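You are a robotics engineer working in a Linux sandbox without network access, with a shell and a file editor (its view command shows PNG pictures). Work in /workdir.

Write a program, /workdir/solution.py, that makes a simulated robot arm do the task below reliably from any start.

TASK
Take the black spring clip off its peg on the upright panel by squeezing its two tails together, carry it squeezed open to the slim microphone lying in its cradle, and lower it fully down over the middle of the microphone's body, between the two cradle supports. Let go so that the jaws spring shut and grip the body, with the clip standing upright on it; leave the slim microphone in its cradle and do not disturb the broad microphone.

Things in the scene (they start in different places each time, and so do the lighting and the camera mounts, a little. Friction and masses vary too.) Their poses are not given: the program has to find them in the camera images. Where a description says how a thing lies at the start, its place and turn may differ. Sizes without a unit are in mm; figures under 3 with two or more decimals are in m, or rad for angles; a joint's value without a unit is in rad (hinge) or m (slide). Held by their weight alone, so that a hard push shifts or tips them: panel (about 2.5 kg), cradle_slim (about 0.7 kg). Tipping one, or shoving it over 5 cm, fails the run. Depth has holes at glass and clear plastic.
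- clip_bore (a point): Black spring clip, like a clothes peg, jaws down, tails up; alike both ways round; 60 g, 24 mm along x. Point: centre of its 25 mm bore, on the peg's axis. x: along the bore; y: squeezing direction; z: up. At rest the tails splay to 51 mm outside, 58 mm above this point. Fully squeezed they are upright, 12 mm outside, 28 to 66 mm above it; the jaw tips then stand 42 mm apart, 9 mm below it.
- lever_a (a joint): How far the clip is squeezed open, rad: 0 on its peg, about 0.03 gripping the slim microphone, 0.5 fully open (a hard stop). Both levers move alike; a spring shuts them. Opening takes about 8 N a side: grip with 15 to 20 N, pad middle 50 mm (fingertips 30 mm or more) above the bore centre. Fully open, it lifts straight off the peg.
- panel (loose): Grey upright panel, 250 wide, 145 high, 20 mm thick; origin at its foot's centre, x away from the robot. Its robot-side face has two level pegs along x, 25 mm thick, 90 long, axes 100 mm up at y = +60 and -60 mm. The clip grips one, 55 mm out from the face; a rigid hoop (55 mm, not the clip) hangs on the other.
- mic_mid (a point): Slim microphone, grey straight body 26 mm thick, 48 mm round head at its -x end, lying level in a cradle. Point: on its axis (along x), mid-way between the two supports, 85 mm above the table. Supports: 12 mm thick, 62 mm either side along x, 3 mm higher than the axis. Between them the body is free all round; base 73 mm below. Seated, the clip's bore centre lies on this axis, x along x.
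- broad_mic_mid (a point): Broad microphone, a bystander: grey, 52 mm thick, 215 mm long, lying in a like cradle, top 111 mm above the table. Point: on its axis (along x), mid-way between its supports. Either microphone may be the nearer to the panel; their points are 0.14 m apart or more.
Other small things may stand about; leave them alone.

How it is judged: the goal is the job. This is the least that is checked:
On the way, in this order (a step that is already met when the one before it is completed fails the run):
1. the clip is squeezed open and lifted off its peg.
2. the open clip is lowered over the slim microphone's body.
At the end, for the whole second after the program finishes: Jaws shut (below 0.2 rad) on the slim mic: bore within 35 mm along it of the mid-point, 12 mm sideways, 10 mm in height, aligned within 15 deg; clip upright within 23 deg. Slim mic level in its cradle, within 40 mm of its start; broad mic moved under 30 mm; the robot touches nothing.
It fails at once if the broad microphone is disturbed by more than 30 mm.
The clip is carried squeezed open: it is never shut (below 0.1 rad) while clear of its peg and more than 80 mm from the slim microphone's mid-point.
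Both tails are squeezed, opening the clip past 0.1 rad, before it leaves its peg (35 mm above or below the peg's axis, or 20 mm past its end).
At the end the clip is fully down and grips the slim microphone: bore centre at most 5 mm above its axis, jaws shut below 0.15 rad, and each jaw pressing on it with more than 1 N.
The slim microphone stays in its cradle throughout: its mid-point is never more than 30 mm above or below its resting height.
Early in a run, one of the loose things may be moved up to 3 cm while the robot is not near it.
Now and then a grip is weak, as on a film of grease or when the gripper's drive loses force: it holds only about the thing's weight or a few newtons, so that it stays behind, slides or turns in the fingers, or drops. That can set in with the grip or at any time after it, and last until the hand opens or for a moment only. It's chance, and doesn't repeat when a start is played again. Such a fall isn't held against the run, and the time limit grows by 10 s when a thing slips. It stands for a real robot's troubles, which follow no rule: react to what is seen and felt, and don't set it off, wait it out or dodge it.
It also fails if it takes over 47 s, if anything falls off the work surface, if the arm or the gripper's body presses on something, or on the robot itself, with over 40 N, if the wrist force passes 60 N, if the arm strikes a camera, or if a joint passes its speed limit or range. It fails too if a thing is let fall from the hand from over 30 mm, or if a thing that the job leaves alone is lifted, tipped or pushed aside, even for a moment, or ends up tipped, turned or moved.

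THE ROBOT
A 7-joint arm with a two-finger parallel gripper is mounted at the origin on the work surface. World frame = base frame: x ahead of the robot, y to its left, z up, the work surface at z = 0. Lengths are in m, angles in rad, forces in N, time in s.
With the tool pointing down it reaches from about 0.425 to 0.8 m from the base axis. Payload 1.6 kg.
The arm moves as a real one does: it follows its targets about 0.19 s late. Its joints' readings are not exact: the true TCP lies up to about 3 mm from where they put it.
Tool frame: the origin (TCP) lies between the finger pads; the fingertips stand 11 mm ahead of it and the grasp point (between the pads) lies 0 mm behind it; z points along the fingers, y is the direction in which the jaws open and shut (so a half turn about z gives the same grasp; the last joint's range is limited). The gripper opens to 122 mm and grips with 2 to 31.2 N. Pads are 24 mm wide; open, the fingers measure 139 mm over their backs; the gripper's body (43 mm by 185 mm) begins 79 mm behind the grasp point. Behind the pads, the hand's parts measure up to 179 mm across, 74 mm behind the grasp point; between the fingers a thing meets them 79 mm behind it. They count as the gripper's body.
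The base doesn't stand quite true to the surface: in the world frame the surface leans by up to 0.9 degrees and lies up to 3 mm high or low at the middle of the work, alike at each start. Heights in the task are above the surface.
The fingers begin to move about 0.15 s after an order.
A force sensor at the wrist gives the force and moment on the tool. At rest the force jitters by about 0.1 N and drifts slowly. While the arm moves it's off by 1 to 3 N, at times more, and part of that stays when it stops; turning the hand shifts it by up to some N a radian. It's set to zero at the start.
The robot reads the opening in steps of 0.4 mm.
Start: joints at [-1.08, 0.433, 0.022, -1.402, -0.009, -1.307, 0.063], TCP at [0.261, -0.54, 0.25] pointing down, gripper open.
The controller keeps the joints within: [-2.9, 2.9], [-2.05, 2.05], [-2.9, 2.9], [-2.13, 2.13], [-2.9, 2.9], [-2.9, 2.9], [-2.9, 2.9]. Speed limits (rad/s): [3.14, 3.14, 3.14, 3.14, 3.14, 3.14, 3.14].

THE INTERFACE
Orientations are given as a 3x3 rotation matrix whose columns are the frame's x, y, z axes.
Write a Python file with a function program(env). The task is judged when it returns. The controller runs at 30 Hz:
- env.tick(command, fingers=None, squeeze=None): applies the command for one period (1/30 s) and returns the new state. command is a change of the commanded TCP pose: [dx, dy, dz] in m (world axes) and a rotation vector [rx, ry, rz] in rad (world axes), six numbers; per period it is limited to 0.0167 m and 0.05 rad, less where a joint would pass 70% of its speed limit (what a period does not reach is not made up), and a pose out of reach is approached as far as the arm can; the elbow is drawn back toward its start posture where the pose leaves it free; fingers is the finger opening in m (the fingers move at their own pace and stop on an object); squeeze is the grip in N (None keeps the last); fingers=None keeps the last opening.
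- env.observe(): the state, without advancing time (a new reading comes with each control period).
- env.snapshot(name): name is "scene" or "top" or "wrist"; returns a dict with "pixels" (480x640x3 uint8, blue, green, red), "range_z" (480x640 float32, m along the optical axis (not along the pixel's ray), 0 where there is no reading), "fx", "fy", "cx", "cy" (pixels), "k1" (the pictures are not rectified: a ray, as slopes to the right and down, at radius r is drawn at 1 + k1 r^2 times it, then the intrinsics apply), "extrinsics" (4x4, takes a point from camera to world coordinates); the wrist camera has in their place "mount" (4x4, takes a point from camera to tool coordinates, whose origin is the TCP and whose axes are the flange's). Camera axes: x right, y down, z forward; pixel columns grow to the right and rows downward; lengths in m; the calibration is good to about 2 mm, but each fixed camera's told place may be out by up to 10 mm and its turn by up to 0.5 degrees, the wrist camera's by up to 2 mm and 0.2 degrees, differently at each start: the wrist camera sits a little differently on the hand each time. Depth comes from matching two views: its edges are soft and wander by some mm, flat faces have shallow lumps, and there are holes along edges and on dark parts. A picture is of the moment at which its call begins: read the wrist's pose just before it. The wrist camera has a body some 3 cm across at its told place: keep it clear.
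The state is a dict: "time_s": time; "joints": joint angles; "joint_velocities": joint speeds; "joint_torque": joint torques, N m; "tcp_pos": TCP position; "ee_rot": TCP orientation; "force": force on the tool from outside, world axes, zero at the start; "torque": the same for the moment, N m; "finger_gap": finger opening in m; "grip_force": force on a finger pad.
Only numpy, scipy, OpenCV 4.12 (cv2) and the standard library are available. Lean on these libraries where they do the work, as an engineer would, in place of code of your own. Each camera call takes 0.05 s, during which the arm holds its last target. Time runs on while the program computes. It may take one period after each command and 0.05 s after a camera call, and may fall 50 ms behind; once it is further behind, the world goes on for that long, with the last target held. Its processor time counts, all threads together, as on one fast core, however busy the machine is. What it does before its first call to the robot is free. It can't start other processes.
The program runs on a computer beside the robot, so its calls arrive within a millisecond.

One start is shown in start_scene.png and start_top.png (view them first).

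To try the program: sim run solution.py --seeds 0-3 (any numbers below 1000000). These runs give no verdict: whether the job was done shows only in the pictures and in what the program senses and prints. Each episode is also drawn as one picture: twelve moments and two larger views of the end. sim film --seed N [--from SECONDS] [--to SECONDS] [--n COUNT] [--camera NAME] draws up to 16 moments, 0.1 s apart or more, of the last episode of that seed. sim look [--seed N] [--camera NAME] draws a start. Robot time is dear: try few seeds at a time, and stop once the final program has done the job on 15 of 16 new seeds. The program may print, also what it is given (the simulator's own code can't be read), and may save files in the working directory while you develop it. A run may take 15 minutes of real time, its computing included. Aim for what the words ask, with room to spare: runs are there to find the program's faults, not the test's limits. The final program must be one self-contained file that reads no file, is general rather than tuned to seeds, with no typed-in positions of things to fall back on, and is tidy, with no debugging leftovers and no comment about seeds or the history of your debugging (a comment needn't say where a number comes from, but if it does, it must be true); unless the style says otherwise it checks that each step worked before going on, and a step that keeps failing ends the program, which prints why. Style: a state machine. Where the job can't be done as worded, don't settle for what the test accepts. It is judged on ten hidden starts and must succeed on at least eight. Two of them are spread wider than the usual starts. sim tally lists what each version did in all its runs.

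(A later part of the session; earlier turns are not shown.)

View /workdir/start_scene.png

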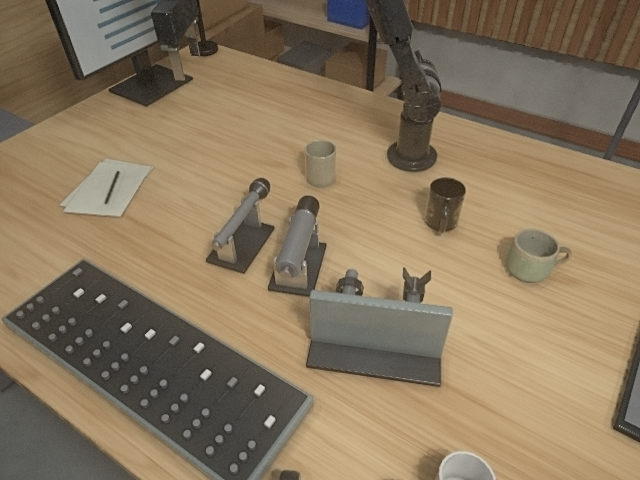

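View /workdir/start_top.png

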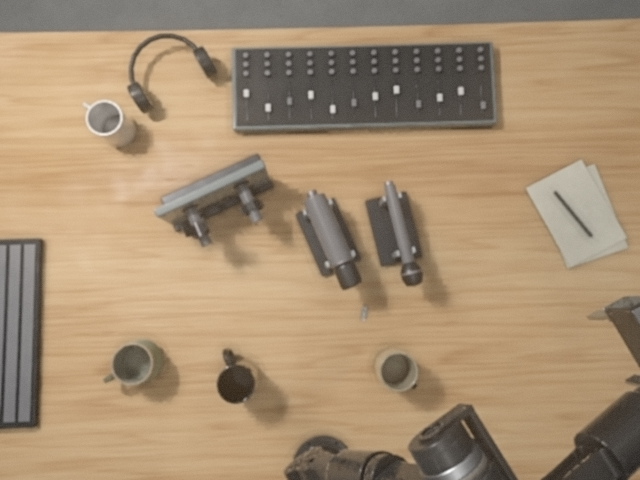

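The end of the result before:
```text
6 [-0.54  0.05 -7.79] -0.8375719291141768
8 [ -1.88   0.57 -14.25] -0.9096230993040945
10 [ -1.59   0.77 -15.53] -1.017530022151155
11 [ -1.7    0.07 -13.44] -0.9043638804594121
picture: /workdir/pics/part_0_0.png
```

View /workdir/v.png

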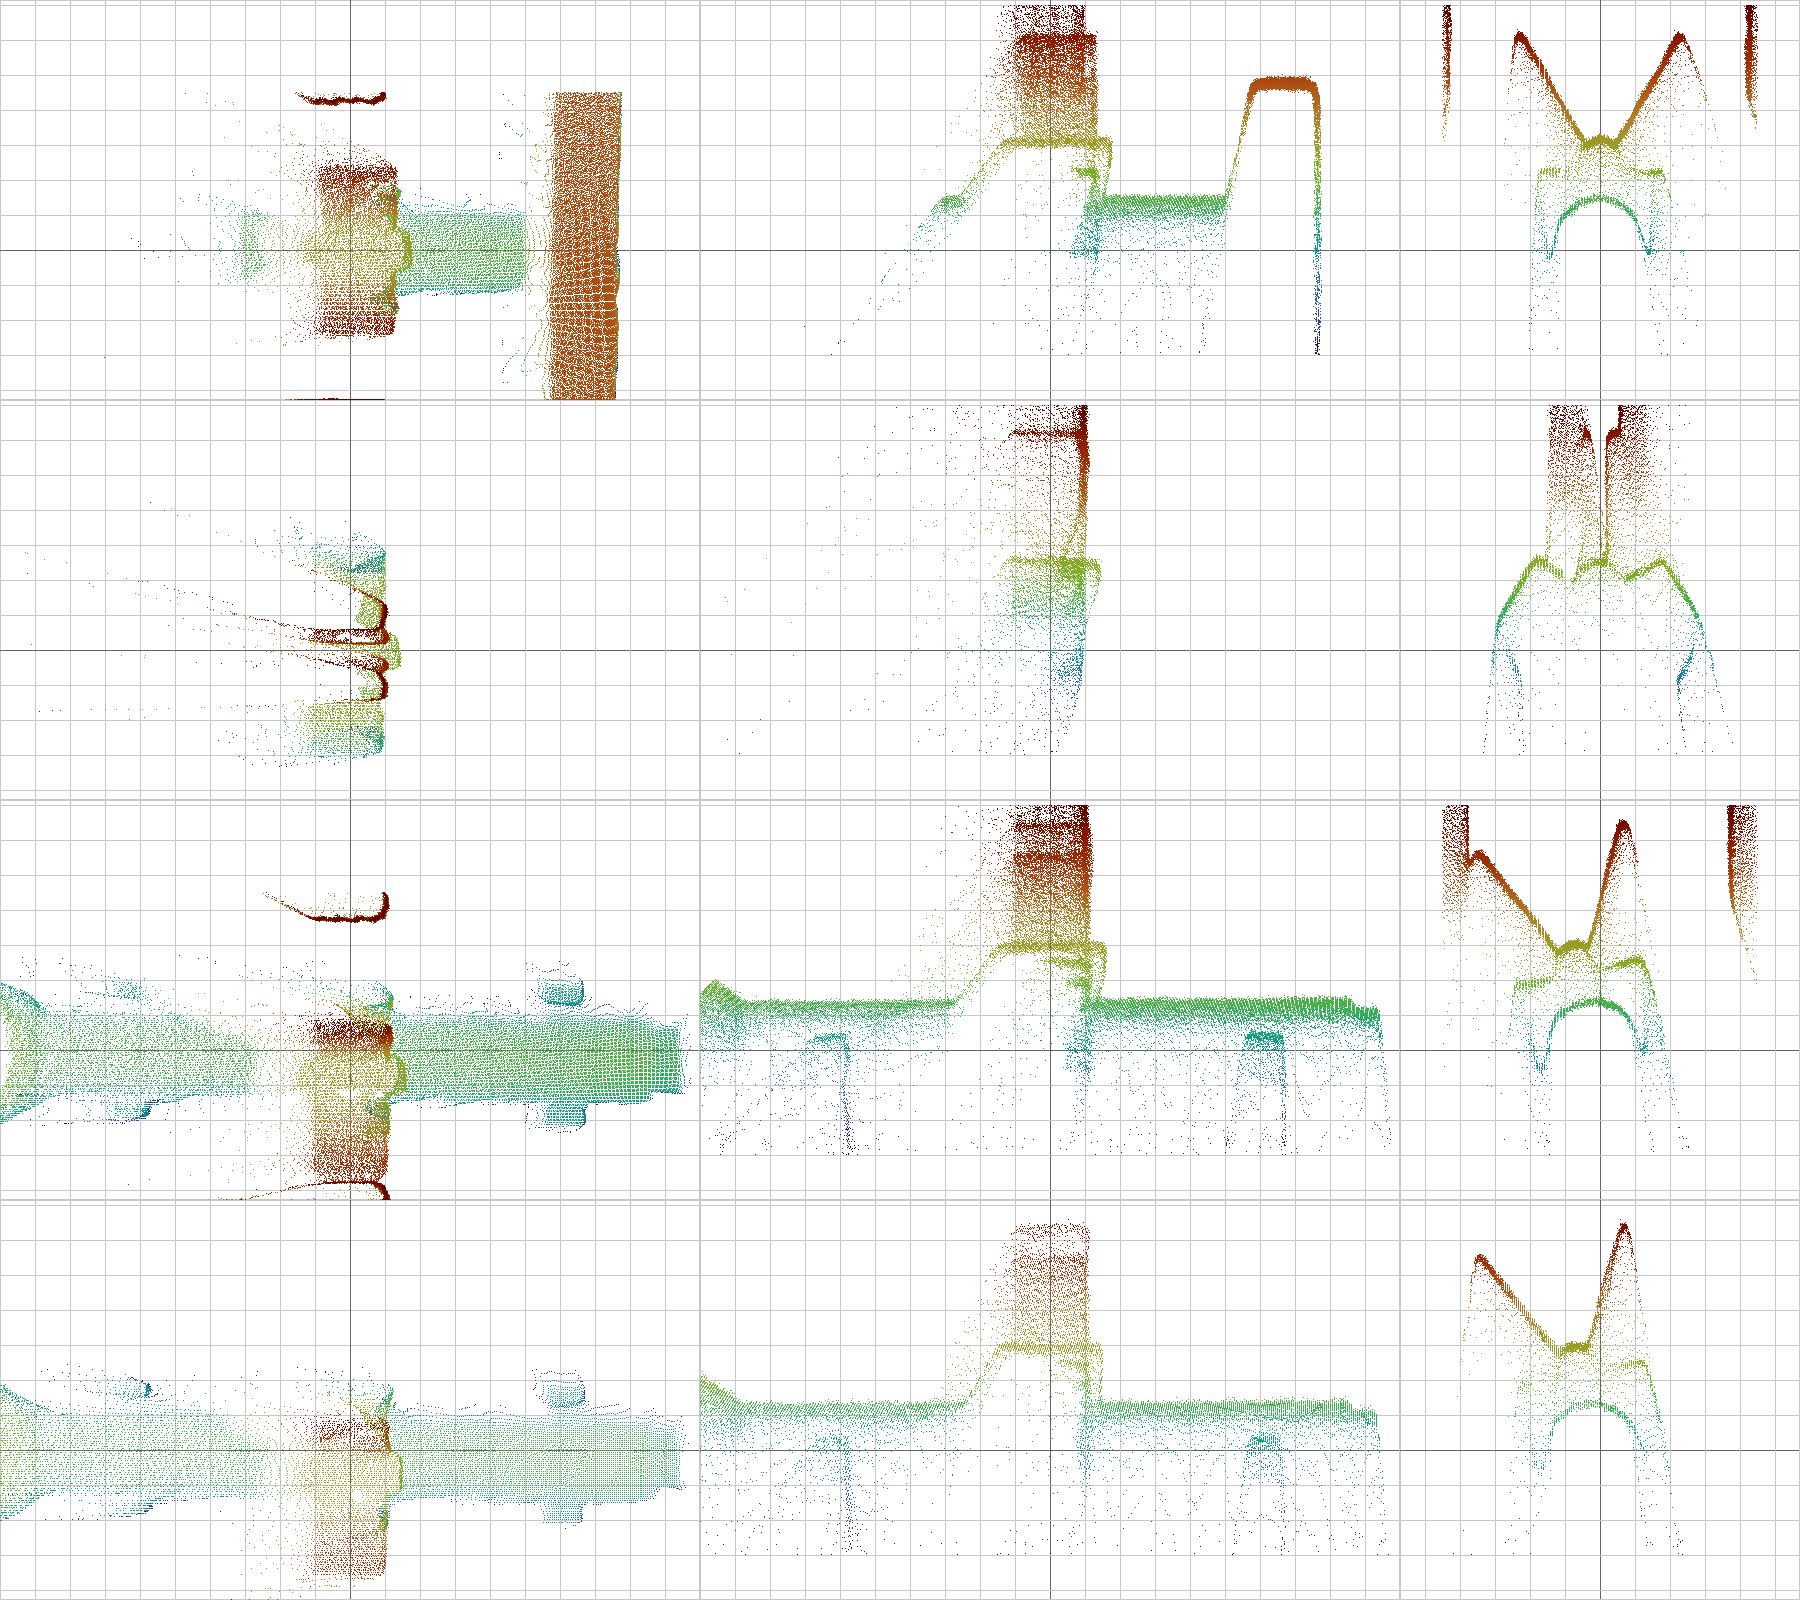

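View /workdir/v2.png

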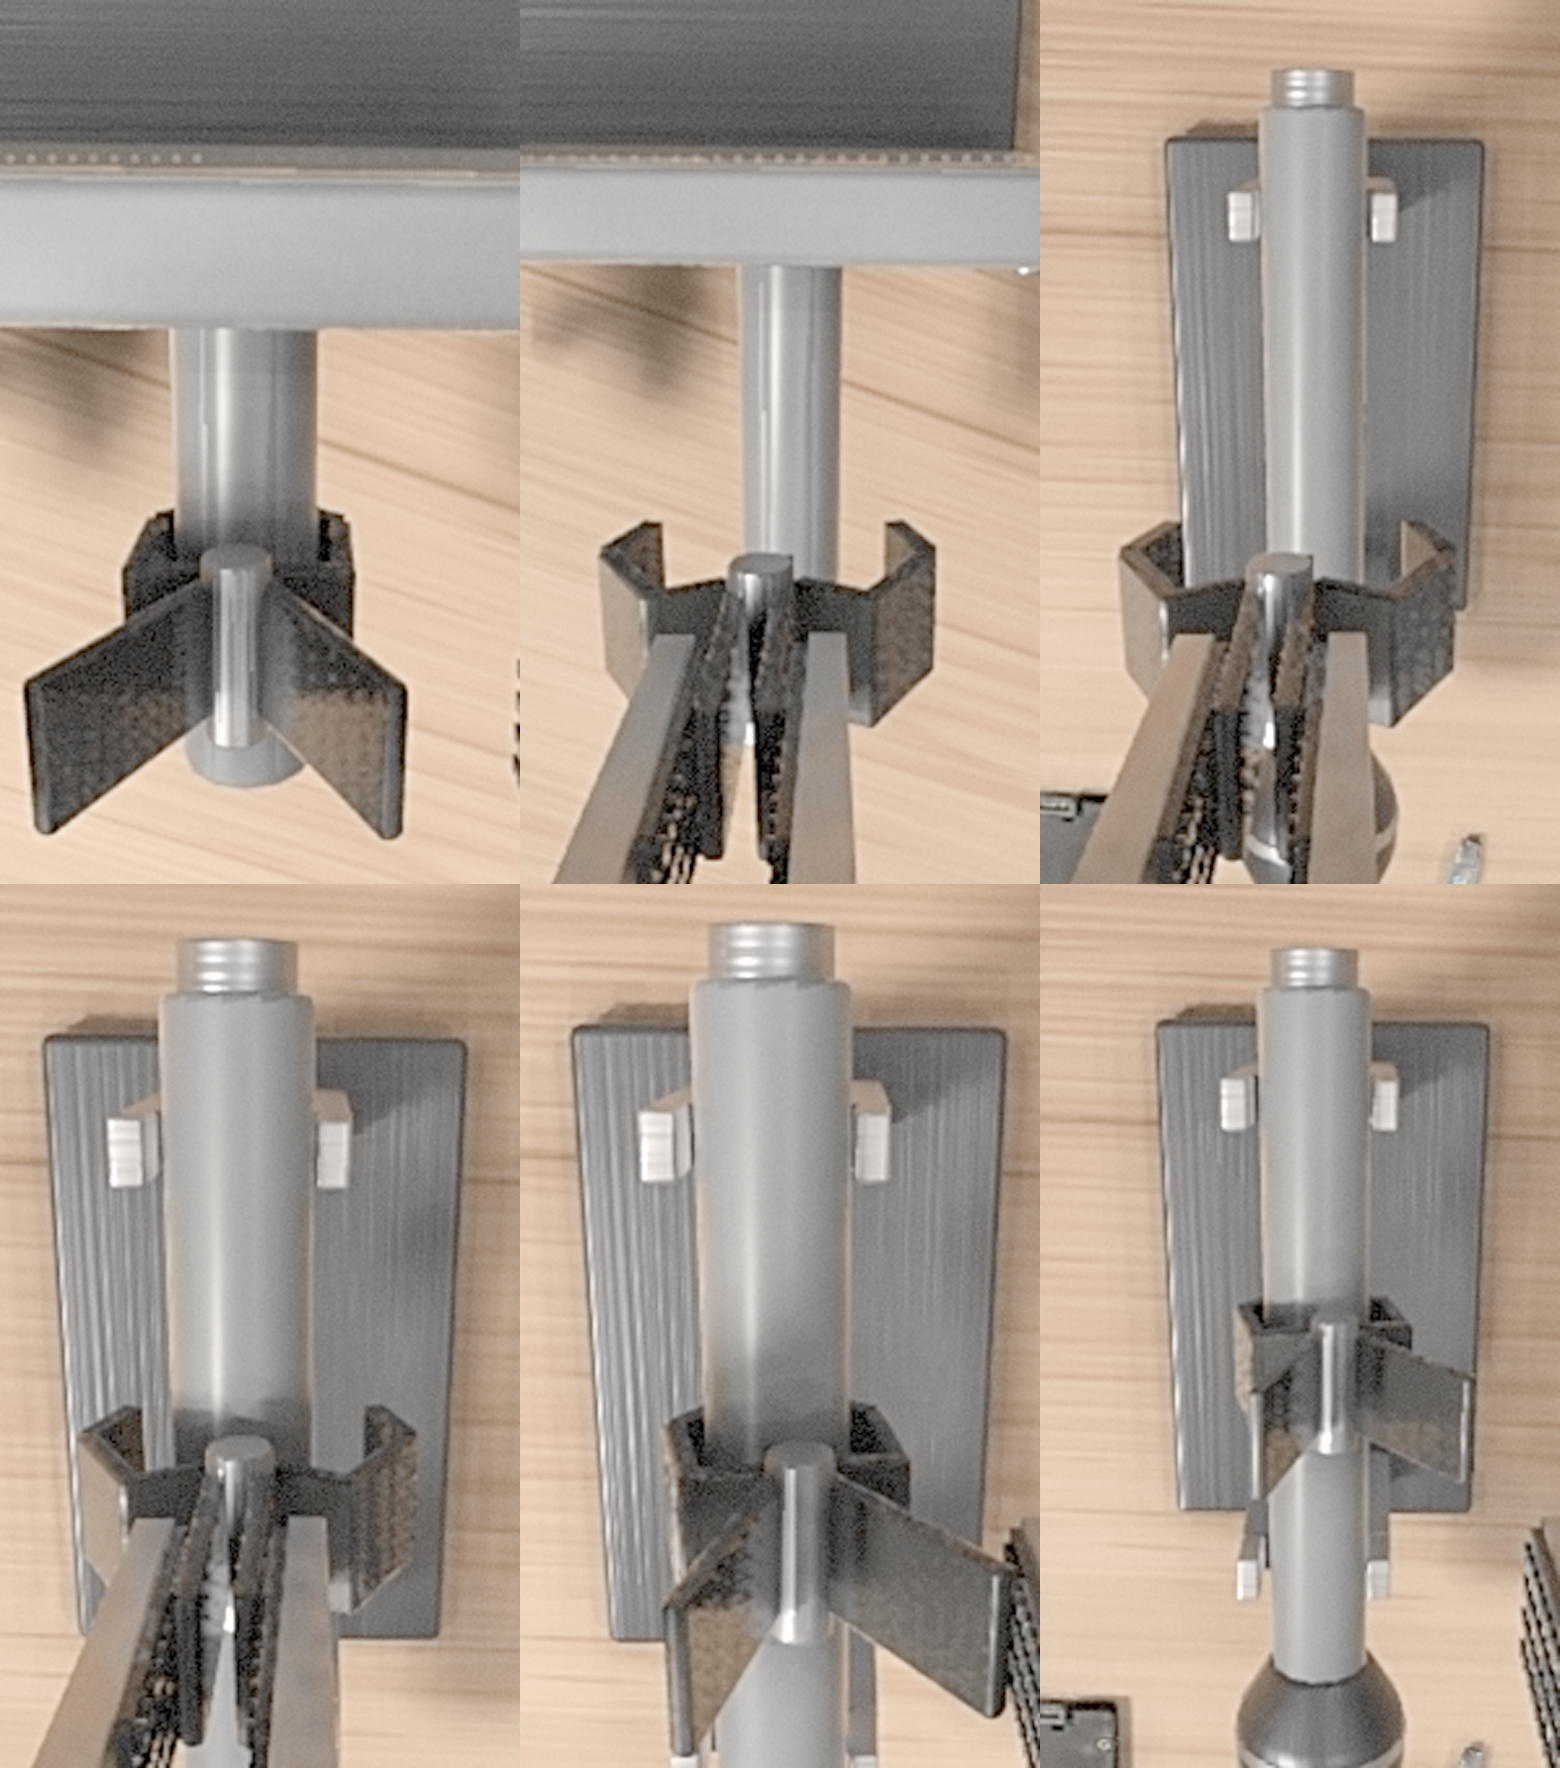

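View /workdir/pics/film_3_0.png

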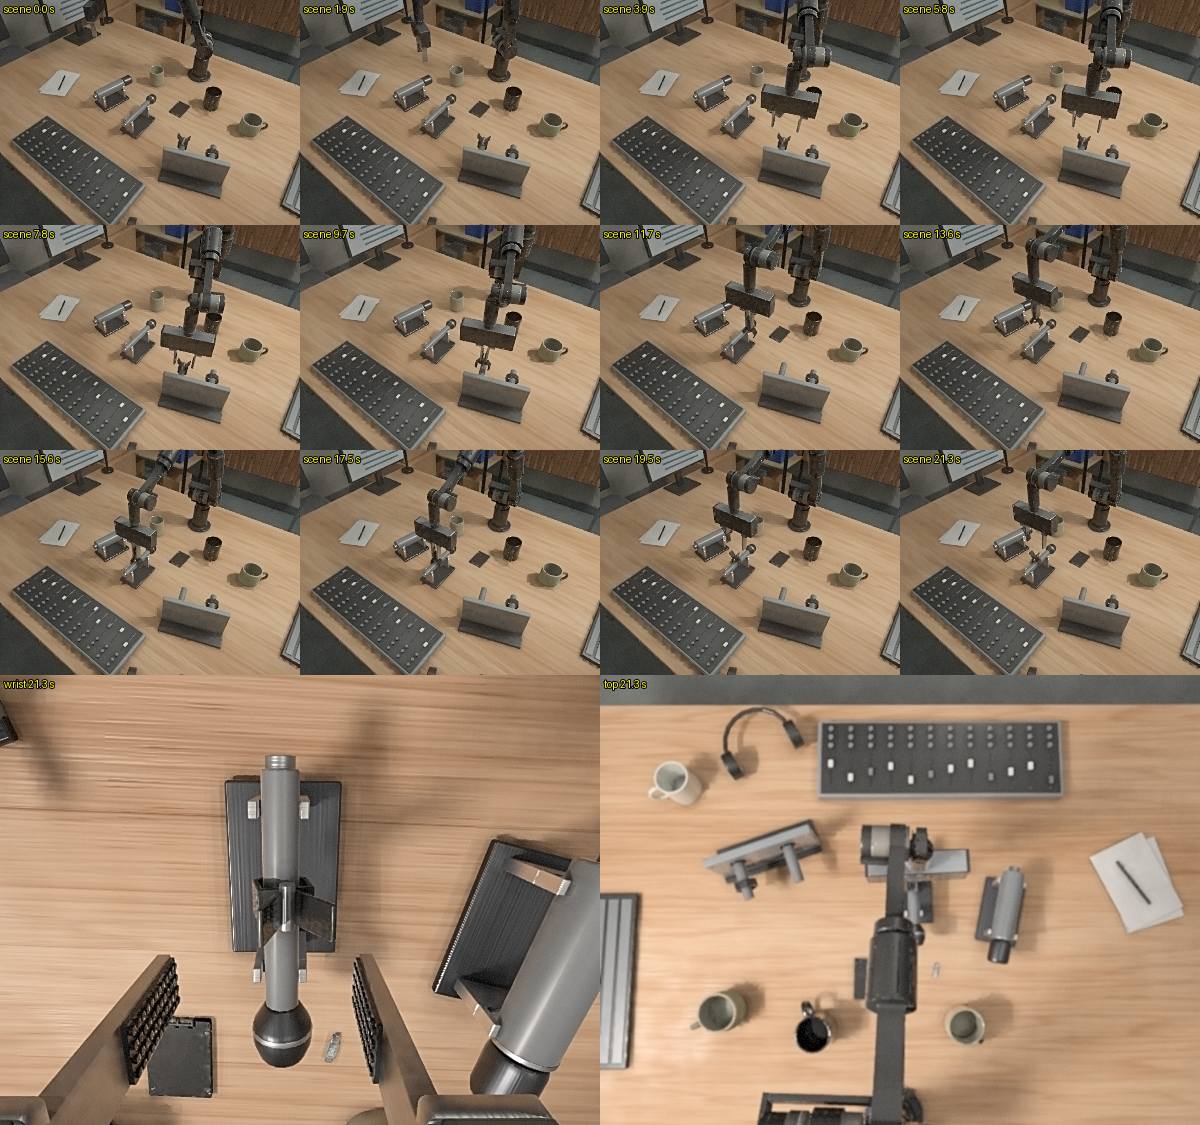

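```bash
cd /workdir; cat > solution.py <<'E'
"""Take the spring clip off its peg and clip it onto the slim microphone.

The top camera gives rough places, the wrist camera fits models of the clip and
of the microphone to its depth picture, and the clip is seated by touch.
Poses are 4x4 matrices; units are m, rad, N and s.
"""
import cv2
import numpy as np
from numpy.linalg import inv, norm
from scipy.optimize import least_squares
from scipy.spatial.transform import Rotation

# Robot
PERIOD = 1 / 30
START_TCP = (0.261, -0.54, 0.25)  # the controller's first target
TRAVEL_HEIGHT = 0.235
OPEN_GAP = 0.080
GRIP_FORCE = 20.0

# Clip, in its own frame (origin at the bore centre)
PIVOT_HEIGHT = 0.024
TAIL_REACH = 0.0424  # from the pivot to a tail's outer tip
CLIP_HALF_WIDTH = 0.012
SPLAYED_GAP, SQUEEZED_GAP = 0.051, 0.012
SHUT, ON_MIC, OPEN = 0.0, 0.03, 0.5  # lever angles
GRIP_HEIGHT = 0.050

# Panel and microphone
PEG_HEIGHT, PEG_SIDE, CLIP_STANDOFF = 0.100, 0.060, 0.065
MIC_HEIGHT, MIC_RADIUS, SUPPORT_OFFSET = 0.085, 0.013, 0.062
# The microphone has some play in its cradle and the top-heavy clip rolls it
# across that play. Let go this far to one side, the jaws roll it against the
# cradle's wall as they shut, and the clip stays upright.
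SEAT_BIAS = 0.003

GRID, GRID_ORIGIN, GRID_SHAPE = 0.004, np.array([0.1, -0.7]), (200, 350)
MAX_TRIES = 3


class StepFailed(Exception):
    """A check failed; `resume` names the state from which to try again."""

    def __init__(self, why, resume):
        super().__init__(why)
        self.resume = resume


# ------------------------------------------------------------------ geometry

def pose(x=0.0, y=0.0, z=0.0, rx=0.0, ry=0.0, rz=0.0):
    """Pose from a position and a rotation vector."""
    matrix = np.eye(4)
    matrix[:3, :3] = cv2.Rodrigues(np.array([rx, ry, rz], float))[0]
    matrix[:3, 3] = x, y, z
    return matrix


def apply(frame, points):
    return points @ frame[:3, :3].T + frame[:3, 3]


def difference(goal, start):
    """Shift and rotation vector, in world axes, that take start to goal."""
    turn = Rotation.from_matrix(goal[:3, :3] @ start[:3, :3].T).as_rotvec()
    return np.r_[goal[:3, 3] - start[:3, 3], turn]


def advanced(start, change):
    """The pose reached from start by a shift and a turn in world axes."""
    result = pose(*(start[:3, 3] + change[:3]), *change[3:])
    result[:3, :3] = result[:3, :3] @ start[:3, :3]
    return result


def at_height(frame, z):
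    return pose(z=z - frame[2, 3]) @ frame


def yaw_of(frame):
    return np.arctan2(frame[1, 0], frame[0, 0])


POINT_DOWN = pose(rx=np.pi)
GRIP = pose(z=GRIP_HEIGHT) @ POINT_DOWN  # the tool, in the squeezed clip's frame


# ---------------------------------------------------------------- perception

class View:
    """A depth picture as world points, without the smear along edges."""

    def __init__(self, shot, tool):
        self.shot, self.tool = shot, tool
        self.camera = tool @ shot["mount"] if "mount" in shot else shot["extrinsics"]
        step = 2 if "mount" in shot else 1
        depth = shot["range_z"][::step, ::step]
        depth = np.where(depth > 0, depth, np.nan)
        slope = np.hypot(*np.gradient(depth)) * shot["fx"] / (step * depth)
        rows, cols = np.nonzero(slope < 3.5)
        drawn = np.c_[(cols * step - shot["cx"]) / shot["fx"],
                      (rows * step - shot["cy"]) / shot["fy"]]
        rays = drawn
        for _ in range(2):
            rays = drawn / (1 + shot["k1"] * (rays[:, :1] ** 2 + rays[:, 1:] ** 2))
        z = depth[rows, cols, None]
        self.points = apply(self.camera, np.hstack([rays * z, z]))

    def table(self):
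        """The work surface's frame, which is close to the world's."""
        p = self.points[::15]
        p = p[(abs(p[:, 2]) < 0.03) & (p[:, 0] > 0.15) & (norm(p[:, :2], axis=1) < 0.85)]
        if len(p) < 100:
            raise StepFailed("the work surface is not in view", "survey")
        design = np.c_[p[:, :2], np.ones(len(p))]
        plane = np.array([0, 0, np.percentile(p[:, 2], 35)])
        for tolerance in (0.010, 0.006, 0.004, 0.003):
            near = abs(design @ plane - p[:, 2]) < tolerance
            plane = np.linalg.lstsq(design[near], p[near, 2], rcond=None)[0]
        return pose(z=plane[2], rx=plane[1], ry=-plane[0])

    def depth_behind(self, points):
        """How far behind each world point the seen surface is (nan: not seen)."""
        shot = self.shot
        p = apply(inv(self.camera), points)
        rays = p[:, :2] / p[:, 2:]
        rays *= 1 + shot["k1"] * (rays ** 2).sum(axis=1, keepdims=True)
        pixels = rays * (shot["fx"], shot["fy"]) + (shot["cx"], shot["cy"])
        seen = cv2.remap(shot["range_z"], pixels[None].astype(np.float32), None,
                         cv2.INTER_NEAREST)[0]
        return np.where(seen > 0, seen - p[:, 2], np.nan)


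def plan_view(points, low, high):
    """Grid of the places where something is seen between two heights."""
    band = points[(points[:, 2] > low) & (points[:, 2] < high)]
    cells = np.round((band[:, :2] - GRID_ORIGIN) / GRID).astype(int)
    cells = cells[((cells >= 0) & (cells < GRID_SHAPE)).all(axis=1)]
    grid = np.zeros(GRID_SHAPE, np.float32)
    grid[cells[:, 0], cells[:, 1]] = 1
    return grid


def panel_outline(x, y):
    """Where the panel's top is, and where there must be nothing as high."""
    solid = (abs(x) < 0.010) & (abs(y) < 0.125)
    margin = (abs(x) < 0.018) & (abs(y) < 0.127)
    return solid, (abs(x) < 0.035) & (abs(y) < 0.150) & ~margin


def slim_mic_outline(x, y):
    """Where the slim microphone is, and where there must be nothing as high."""
    solid = ((abs(y) < 0.010) & (abs(x) < 0.092)) | (np.hypot(x + 0.118, y) < 0.020)
    flanks = (abs(abs(y) - 0.028) < 0.010) & (abs(x) < 0.05)
    ends = (abs(y) < 0.02) & ((abs(x - 0.112) < 0.012) | (abs(x + 0.158) < 0.012))
    return solid, flanks | ends


def match_outline(view, outline, low, high):
    """Best place on the table for an outline: (pose, score up to 1)."""
    table = view.table()
    grid = plan_view(apply(inv(table), view.points), low, high)
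    a, b = np.mgrid[-43:44, -43:44] * GRID
    best, best_score = None, -np.inf
    for yaw in np.radians(np.arange(-88, 89, 4)):
        c, s = np.cos(yaw), np.sin(yaw)
        solid, empty = outline(c * a + s * b, c * b - s * a)
        kernel = np.float32(solid / solid.sum() - empty / empty.sum())
        scores = cv2.filter2D(grid, -1, kernel, borderType=cv2.BORDER_CONSTANT)
        _, score, _, (col, row) = cv2.minMaxLoc(scores)
        if score > best_score:
            best = table @ pose(*(GRID_ORIGIN + GRID * np.array([row, col])), rz=yaw)
            best_score = score
    return best, best_score


def fit_mic(view, guess):
    """The slim microphone's mid-point frame near a guess of it, or None."""
    table = view.table()
    guess = inv(table) @ guess
    frame = table @ pose(*guess[:2, 3], MIC_HEIGHT, rz=yaw_of(guess))
    p = apply(inv(frame), view.points)
    p = p[(abs(p[:, 0] - 0.01) < 0.09) & (abs(p[:, 1]) < 0.07) & (abs(p[:, 2] - 0.011) < 0.006)]
    p = p[::len(p) // 1000 + 1]

    def off_body(q, p):
        side, yaw, up = q
        across = (p[:, 1] - side) * np.cos(yaw) - p[:, 0] * np.sin(yaw)
        return np.hypot(across, p[:, 2] - up) - MIC_RADIUS

    q = max(((side, yaw, 0.0) for side in np.arange(-0.05, 0.05, 0.003)
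             for yaw in np.arange(-0.3, 0.31, 0.05)),
            key=lambda q: np.count_nonzero(abs(off_body(q, p)) < 0.002))
    p = p[abs(off_body(q, p)) < 0.004]
    if len(p) < 150:
        return None
    side, yaw, up = least_squares(off_body, q, args=(p,), loss="cauchy", f_scale=0.001).x
    frame = frame @ pose(y=side, z=up, rz=yaw)

    # The tops of the supports, beside the body, tell where its middle is.
    p = apply(inv(frame), view.points)
    tops = p[(abs(abs(p[:, 1]) - 0.0185) < 0.003) & (abs(p[:, 2] - 0.001) < 0.005), 0]
    votes = np.r_[tops - SUPPORT_OFFSET, tops + SUPPORT_OFFSET]
    votes = votes[abs(votes) < 0.05]
    if len(votes) < 8:
        return None
    agree = abs(votes - votes[:, None]) < 0.008
    return frame @ pose(x=votes[agree[agree.sum(axis=1).argmax()]].mean())


def tail_drop(gap):
    """How much lower the tail tips are at a finger gap than when fully squeezed."""
    half = np.clip(gap, SQUEEZED_GAP, SPLAYED_GAP) / 2
    return (np.sqrt(TAIL_REACH ** 2 - (SQUEEZED_GAP / 2) ** 2)
            - np.sqrt(TAIL_REACH ** 2 - half ** 2))


class ClipModel:
    """The clip at a lever angle: a pin and two mirrored levers of 4 mm plate."""

    # Mid-lines (y, z) of a shut lever's tail, shoulder, cheek and jaw.
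    PLATES = np.array([[(5.4, 25.6), (22.7, 57.2)], [(3, 18.3), (17, 18.3)],
                       [(17, 18.3), (17, -3)], [(17, -3), (5, -15.5)]]) / 1000

    def __init__(self, angle):
        c, s = np.cos(angle), np.sin(angle)
        pivot = (0, PIVOT_HEIGHT)
        plates = (self.PLATES - pivot) @ np.array([[c, s], [-s, c]]) + pivot
        self.starts, self.spans = plates[:, 0], plates[:, 1] - plates[:, 0]
        section = np.vstack([np.linspace(a, b, int(norm(b - a) / 0.003)) for a, b in plates])
        self.samples = np.array([(x, side * y, z) for y, z in section for side in (1, -1)
                                 for x in np.linspace(-0.010, 0.010, 5)])

    def distance(self, p):
        """Signed distance to the surface from points in the clip's frame."""
        x, y, z = abs(p[:, 0]), abs(p[:, 1]), p[:, 2]
        dy, dz = y - self.starts[:, :1], z - self.starts[:, 1:]
        sy, sz = self.spans[:, :1], self.spans[:, 1:]
        along = np.clip((dy * sy + dz * sz) / (sy ** 2 + sz ** 2), 0, 1)
        plate = np.sqrt(((dy - along * sy) ** 2 + (dz - along * sz) ** 2).min(axis=0)) - 0.002
        pin = np.hypot(y, z - PIVOT_HEIGHT) - 0.0055
        return np.minimum(np.maximum(plate, x - CLIP_HALF_WIDTH), np.maximum(pin, x - 0.016))

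    def refine(self, points, guess, free=range(6)):
        """Fit to points from a guess, moving only the listed pose coordinates."""
        local = apply(inv(guess), points)
        local = local[self.distance(local) < 0.012]
        if len(local) < 40:
            return guess
        local = local[::len(local) // 350 + 1]
        basis = np.diag([1, 1, 1, 40, 40, 40])[list(free)] / 1000

        def misfit(q):
            moved = pose(*(q @ basis))
            return 1000 * self.distance((local - moved[:3, 3]) @ moved[:3, :3])

        q = np.zeros(len(basis))
        for scale in (3.0, 1.0):
            q = least_squares(misfit, q, loss="cauchy", f_scale=scale, x_scale=3.0,
                              ftol=1e-3, max_nfev=15).x
        return guess @ pose(*(q @ basis))

    def score(self, view, frame):
        """Share of the model's visible part that the picture confirms."""
        behind = view.depth_behind(apply(frame, self.samples))
        confirmed = np.count_nonzero((behind > -0.007) & (behind < 0.004))
        return confirmed / max(confirmed + np.count_nonzero(behind >= 0.004), 40)

    def locate(self, view, points, guesses, free=range(6)):
        """The best of the fits from several guesses: (pose, score up to 1)."""
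        fits = [self.refine(points, guess, free) for guess in guesses]
        return max(((fit, self.score(view, fit)) for fit in fits), key=lambda found: found[1])


SHUT_CLIP, SEATED_CLIP, OPEN_CLIP = ClipModel(SHUT), ClipModel(ON_MIC), ClipModel(OPEN)


def find_clip_on_rod(view, rod, model):
    """The clip standing on a peg or on the microphone near a frame, or None."""
    p = apply(inv(rod), view.points)
    radius = np.hypot(p[:, 1], p[:, 2])
    p = p[(abs(p[:, 0]) < 0.042) & (p[:, 2] > 0.016) & (radius < 0.075)]
    tails = p[p[:, 2] > 0.030]
    if len(tails) < 40:
        return None
    x, y = np.median(tails[:, 0]), np.percentile(tails[:, 1], (3, 97)).mean()
    guesses = [rod @ pose(x, y), rod @ pose(x, rx=-np.arctan2(y, 0.055))]
    clip, score = model.locate(view, apply(rod, p), guesses)
    print("DBG rod", round(score, 2), (difference(inv(rod) @ clip, np.eye(4)) * 1000).round(1))
    return clip if score > 0.7 else None


def find_clip_in_hand(view, expected):
    """The open clip's pose in the tool frame, or None."""
    p = apply(inv(view.tool), view.points)
    p = p[(norm(p, axis=1) < 0.095) & ((p[:, 2] > 0.015) | (abs(p[:, 0]) > 0.017))]
    guesses = [view.tool @ expected @ pose(z=-slid) for slid in (0, 0.010, 0.020)]
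    clip, score = OPEN_CLIP.locate(view, apply(view.tool, p), guesses, free=(0, 1, 2, 4))
    print("DBG hand", round(score, 2), (difference(inv(view.tool) @ clip, expected) * 1000).round(1))
    return inv(view.tool) @ clip if score > 0.7 else None


# -------------------------------------------------------------------- motion

class Arm:
    """Smooth Cartesian moves, keeping track of the commanded pose."""

    def __init__(self, env):
        self.env = env
        self.state = env.observe()
        self.target = pose(*START_TCP, rz=yaw_of(self.tool)) @ POINT_DOWN

    @property
    def tool(self):
        frame = pose(*self.state["tcp_pos"])
        frame[:3, :3] = self.state["ee_rot"]
        return frame

    @property
    def gap(self):
        return self.state["finger_gap"]

    def look(self, camera="wrist"):
        self.state = self.env.observe()
        return View(self.env.snapshot(camera), self.tool)

    def tick(self, target=None, fingers=None, squeeze=None):
        target = self.target if target is None else target
        self.state = self.env.tick(difference(target, self.target), fingers, squeeze)
        self.target = target

    def wait(self, seconds, fingers=None, squeeze=None):
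        for _ in range(round(seconds / PERIOD)):
            self.tick(fingers=fingers, squeeze=squeeze)

    def move(self, goal, speed=0.45, watch=None):
        """Minimum-jerk straight move; `watch` is called after every period."""
        start, change = self.target, difference(goal, self.target)
        length, angle = norm(change[:3]), norm(change[3:])
        seconds = max(1.875 * length / speed, 1.5 * angle, np.sqrt(9 * length), 0.4)
        for t in np.linspace(0, 1, int(seconds / PERIOD) + 2)[1:]:
            self.tick(advanced(start, change * t ** 3 * (10 - 15 * t + 6 * t * t)))
            if watch:
                watch()

    def settle(self, tolerance=0.001, timeout=1.5, watch=None):
        """Wait for the arm to come to rest at its target; returns the miss."""
        steady = 0
        for _ in range(round(timeout / PERIOD)):
            before = self.state["tcp_pos"]
            self.tick()
            if watch:
                watch()
            miss = norm(self.state["tcp_pos"] - self.target[:3, 3])
            still = norm(self.state["tcp_pos"] - before) < 0.0003
            steady = steady + 1 if still and miss < tolerance else 0
            if steady >= 4:
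                break
        print("DBG settle", _, (difference(self.tool, self.target) * 1000).round(1))
        return miss

    def resting_force(self):
        readings = []
        for _ in range(5):
            self.tick()
            readings.append(self.state["force"])
        return np.mean(readings, axis=0)


# ------------------------------------------------------------- state machine

class Job:
    """Each state is a method that returns the next one's name or raises StepFailed."""

    def __init__(self, env):
        self.arm = Arm(env)
        self.panel = self.mic = self.clip = None  # world poses, as last seen
        self.held = inv(GRIP)  # the clip in the tool frame

    def run(self):
        state, failures = "survey", {}
        while state != "done":
            print(f"{self.arm.state['time_s']:5.1f} s  {state}")
            try:
                state = getattr(self, state)()
            except StepFailed as failure:
                failures[state] = failures.get(state, 0) + 1
                if failures[state] >= MAX_TRIES:
                    print(f"Giving up in '{state}': {failure}.")
                    return
                print(f"'{state}' failed: {failure}.")
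                state = failure.resume
        print("Done: the clip stands on the slim microphone.")

    def survey(self):
        """Find the panel and the slim microphone roughly, from above."""
        view = self.arm.look("top")
        self.panel, panel_score = match_outline(view, panel_outline, 0.128, 0.165)
        cradle, mic_score = match_outline(view, slim_mic_outline, 0.075, 0.125)
        print("DBG", panel_score, mic_score, self.panel[:3, 3], yaw_of(self.panel), cradle[:3, 3], yaw_of(cradle))
        if min(panel_score, mic_score) < 0.4:
            raise StepFailed("the panel or the slim microphone is not to be seen", "survey")
        self.mic = cradle @ pose(z=MIC_HEIGHT)
        return "find_clip"

    def find_clip(self):
        """Look at both pegs from close by to tell the clip from the hoop."""
        arm = self.arm
        arm.tick(fingers=OPEN_GAP, squeeze=GRIP_FORCE)
        arm.move(self.panel @ pose(-CLIP_STANDOFF, 0, TRAVEL_HEIGHT + 0.02) @ POINT_DOWN)
        arm.settle(tolerance=0.01)
        view = arm.look()
        panel, score = match_outline(view, panel_outline, 0.135, 0.155)
        print("DBG", score, panel[:3, 3], yaw_of(panel))
        if score < 0.4:
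            raise StepFailed("the panel is not where it was", "survey")
        self.panel = panel
        for side in (PEG_SIDE, -PEG_SIDE):
            peg = panel @ pose(-CLIP_STANDOFF, side, PEG_HEIGHT)
            self.clip = find_clip_on_rod(view, peg, SHUT_CLIP)
            if self.clip is not None:
                return "reach"
        raise StepFailed("the clip is on neither peg", "find_clip")

    def reach(self):
        """Put the open fingers round the tails, after a second look from above."""
        arm = self.arm
        arm.move(self.clip @ pose(z=0.045) @ GRIP)
        arm.settle(tolerance=0.004)
        clip = find_clip_on_rod(arm.look(), self.clip, SHUT_CLIP)
        if clip is None:
            raise StepFailed("the clip is not under the hand", "find_clip")
        self.clip = clip
        arm.move(clip @ pose(z=0.001 - tail_drop(SPLAYED_GAP)) @ GRIP, speed=0.1)
        if arm.settle(tolerance=0.0015) > 0.006:
            raise StepFailed("the hand does not get to the clip", "reach")
        return "squeeze"

    def squeeze(self):
        """Squeeze the tails, rising with their tips so that the peg is not pressed."""
        arm = self.arm
        start = arm.target
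        for gap in np.linspace(SPLAYED_GAP + 0.012, SQUEEZED_GAP, 30):
            rise = tail_drop(SPLAYED_GAP) - tail_drop(gap)
            arm.tick(pose(*(rise * self.clip[:3, 2])) @ start, gap, GRIP_FORCE)
        arm.wait(0.4, fingers=0.0)
        if abs(arm.gap - SQUEEZED_GAP) > 0.003:
            gap = arm.gap
            self.let_go()
            raise StepFailed(f"the fingers stopped at {1000 * gap:.0f} mm", "reach")
        self.held = inv(GRIP)
        return "lift"

    def lift(self):
        """Lift the open clip straight off and see that it came along."""
        arm = self.arm
        arm.move(at_height(arm.target, TRAVEL_HEIGHT), speed=0.2, watch=self.check_grip)
        self.measure_grip(arm.look())
        return "carry"

    def carry(self):
        """Bring the clip over the microphone and measure both in one picture."""
        arm = self.arm
        arm.move(at_height(self.seat(), TRAVEL_HEIGHT), watch=self.check_grip)
        arm.settle(tolerance=0.01, watch=self.check_grip)
        view = arm.look()
        self.measure_grip(view)
        mic = fit_mic(view, self.mic)
        if mic is None:
            raise StepFailed("the slim microphone is not under the hand", "carry")
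        print("DBG mic", (difference(mic, self.mic) * 1000).round(1))
        self.mic = mic
        return "lower"

    def lower(self):
        """Line up just above the body, then go down until the clip bears on it."""
        arm = self.arm
        arm.move(self.seat(0.035), speed=0.15, watch=self.check_grip)
        arm.settle(tolerance=0.003, watch=self.check_grip)
        arm.move(self.seat(0.005), speed=0.08, watch=self.check_grip)
        arm.settle(tolerance=0.0015, watch=self.check_grip)
        rest = arm.resting_force()
        for above in np.arange(0.005, -0.008, -0.0003):
            arm.tick(self.seat(above))
            self.check_grip()
            if arm.state["force"][2] - rest[2] > 1.5:
                break
        print("DBG touch", above, (difference(inv(self.mic) @ arm.tool @ self.held, np.eye(4)) * 1000).round(1))
        return "release"

    def release(self):
        self.clip = self.arm.tool @ self.held
        self.let_go()
        return "verify"

    def verify(self):
        arm = self.arm
        arm.move(self.mic @ pose(z=0.065) @ GRIP, speed=0.15)
        arm.settle(tolerance=0.01)
        view = arm.look()
        mic = fit_mic(view, self.mic)
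        print("DBG mic", (difference(mic, self.mic) * 1000).round(1))
        clip = find_clip_on_rod(view, mic, SEATED_CLIP)
        return "done"

    def seat(self, above=0.0):
        """Tool pose that holds the clip's bore a little above the microphone's axis."""
        return self.mic @ pose(0, SEAT_BIAS, above) @ inv(self.held)

    def let_go(self):
        """Open slowly, sinking with the tail tips so that the clip stays down."""
        arm = self.arm
        start, first = arm.target, arm.gap
        for gap in np.linspace(first, SPLAYED_GAP + 0.006, 36):
            sink = tail_drop(gap) - tail_drop(first)
            arm.tick(pose(*(-sink * self.clip[:3, 2])) @ start, gap)
        arm.wait(0.2)
        arm.wait(0.35, fingers=OPEN_GAP)

    def check_grip(self):
        if abs(self.arm.gap - SQUEEZED_GAP) > 0.005:
            self.arm.wait(1.5)
            self.arm.look()
            raise StepFailed("grip lost", "done")

    def measure_grip(self, view):
        held = find_clip_in_hand(view, self.held)
        if held is not None:
            self.held = held


def program(env):
    Job(env).run()
E
cat > t1.py <<'E'
from solution import *
import pickle,time
np.set_printoptions(suppress=True,precision=4)
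S,log=pickle.load(open('d/r_188178685.pkl','rb'))
def V(i):
    n,st,s=S[i];T=np.eye(4);T[:3,:3]=st['ee_rot'];T[:3,3]=st['tcp_pos'];return View(s,T)
def tm(f,*a):
    t=time.process_time();r=f(*a);print(f.__name__,round(time.process_time()-t,3));return r
v=tm(V,0);p,s=tm(match_outline,v,panel_outline,.128,.165);print(p,s)
m,s=match_outline(v,slim_mic_outline,.075,.125);print(m,s)
v=tm(V,1);p,s=match_outline(v,panel_outline,.135,.155);print(p,s)
for sd in(.06,-.06):c=tm(find_clip_on_rod,v,p@pose(-.065,sd,.1),SHUT_CLIP);print(c)
for i in(4,6):tm(find_clip_in_hand,V(i),inv(GRIP))
for d in (0,.03,-.03):print(tm(fit_mic,V(6),m@pose(d,d)))
m=fit_mic(V(11),m);print(m);find_clip_on_rod(V(11),m,SEATED_CLIP)
E
OMP_NUM_THREADS=1 python3 t1.py
```

```text
V 0.058
match_outline 0.134
[[ 0.9397 -0.342  -0.0055  0.624 ]
 [ 0.342   0.9397 -0.001   0.3   ]
 [ 0.0055 -0.001   1.      0.0063]
 [ 0.      0.      0.      1.    ]] 0.7316293716430664
[[ 0.9781  0.2079 -0.0055  0.492 ]
 [-0.2079  0.9781 -0.001  -0.26  ]
 [ 0.0052  0.0021  1.      0.005 ]
 [ 0.      0.      0.      1.    ]] 0.8317349553108215
V 0.005
[[ 0.9397 -0.342  -0.0027  0.624 ]
 [ 0.342   0.9397  0.0007  0.276 ]
 [ 0.0023 -0.0016  1.     -0.004 ]
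 [ 0.      0.      0.      1.    ]] 0.8178913593292236
find_clip_on_rod 0.001
None
DBG rod 0.94 [ -1.1  28.9  -0.3  -1.  -34.1 -11.3]
find_clip_on_rod 0.02
[[ 0.9429 -0.3313 -0.0352  0.5723]
 [ 0.3312  0.9435 -0.0098  0.2242]
 [ 0.0364 -0.0024  0.9993  0.0956]
 [ 0.      0.      0.      1.    ]]
DBG hand 1.0 [ -3.4   0.2   3.6   0.  -34.   -0. ]
find_clip_in_hand 0.021
DBG hand 1.0 [ -3.3   0.2   3.6  -0.  -36.3   0. ]
find_clip_in_hand 0.02
fit_mic 0.012
[[ 0.9783  0.2074 -0.0027  0.4793]
 [-0.2074  0.9783 -0.001  -0.2541]
 [ 0.0024  0.0016  1.      0.0855]
 [ 0.      0.      0.      1.    ]]
fit_mic 0.013
[[ 0.9768  0.2143 -0.0027  0.4796]
 [-0.2143  0.9768 -0.001  -0.2539]
 [ 0.0024  0.0016  1.      0.0854]
 [ 0.      0.      0.      1.    ]]
fit_mic 0.012
[[ 0.9785  0.2063 -0.0027  0.4793]
 [-0.2063  0.9785 -0.001  -0.2542]
 [ 0.0024  0.0016  1.      0.0855]
 [ 0.      0.      0.      1.    ]]
[[ 0.9762  0.2166 -0.0028  0.4793]
 [-0.2167  0.9762 -0.001  -0.254 ]
 [ 0.0025  0.0016  1.      0.0857]
 [ 0.      0.      0.      1.    ]]
```

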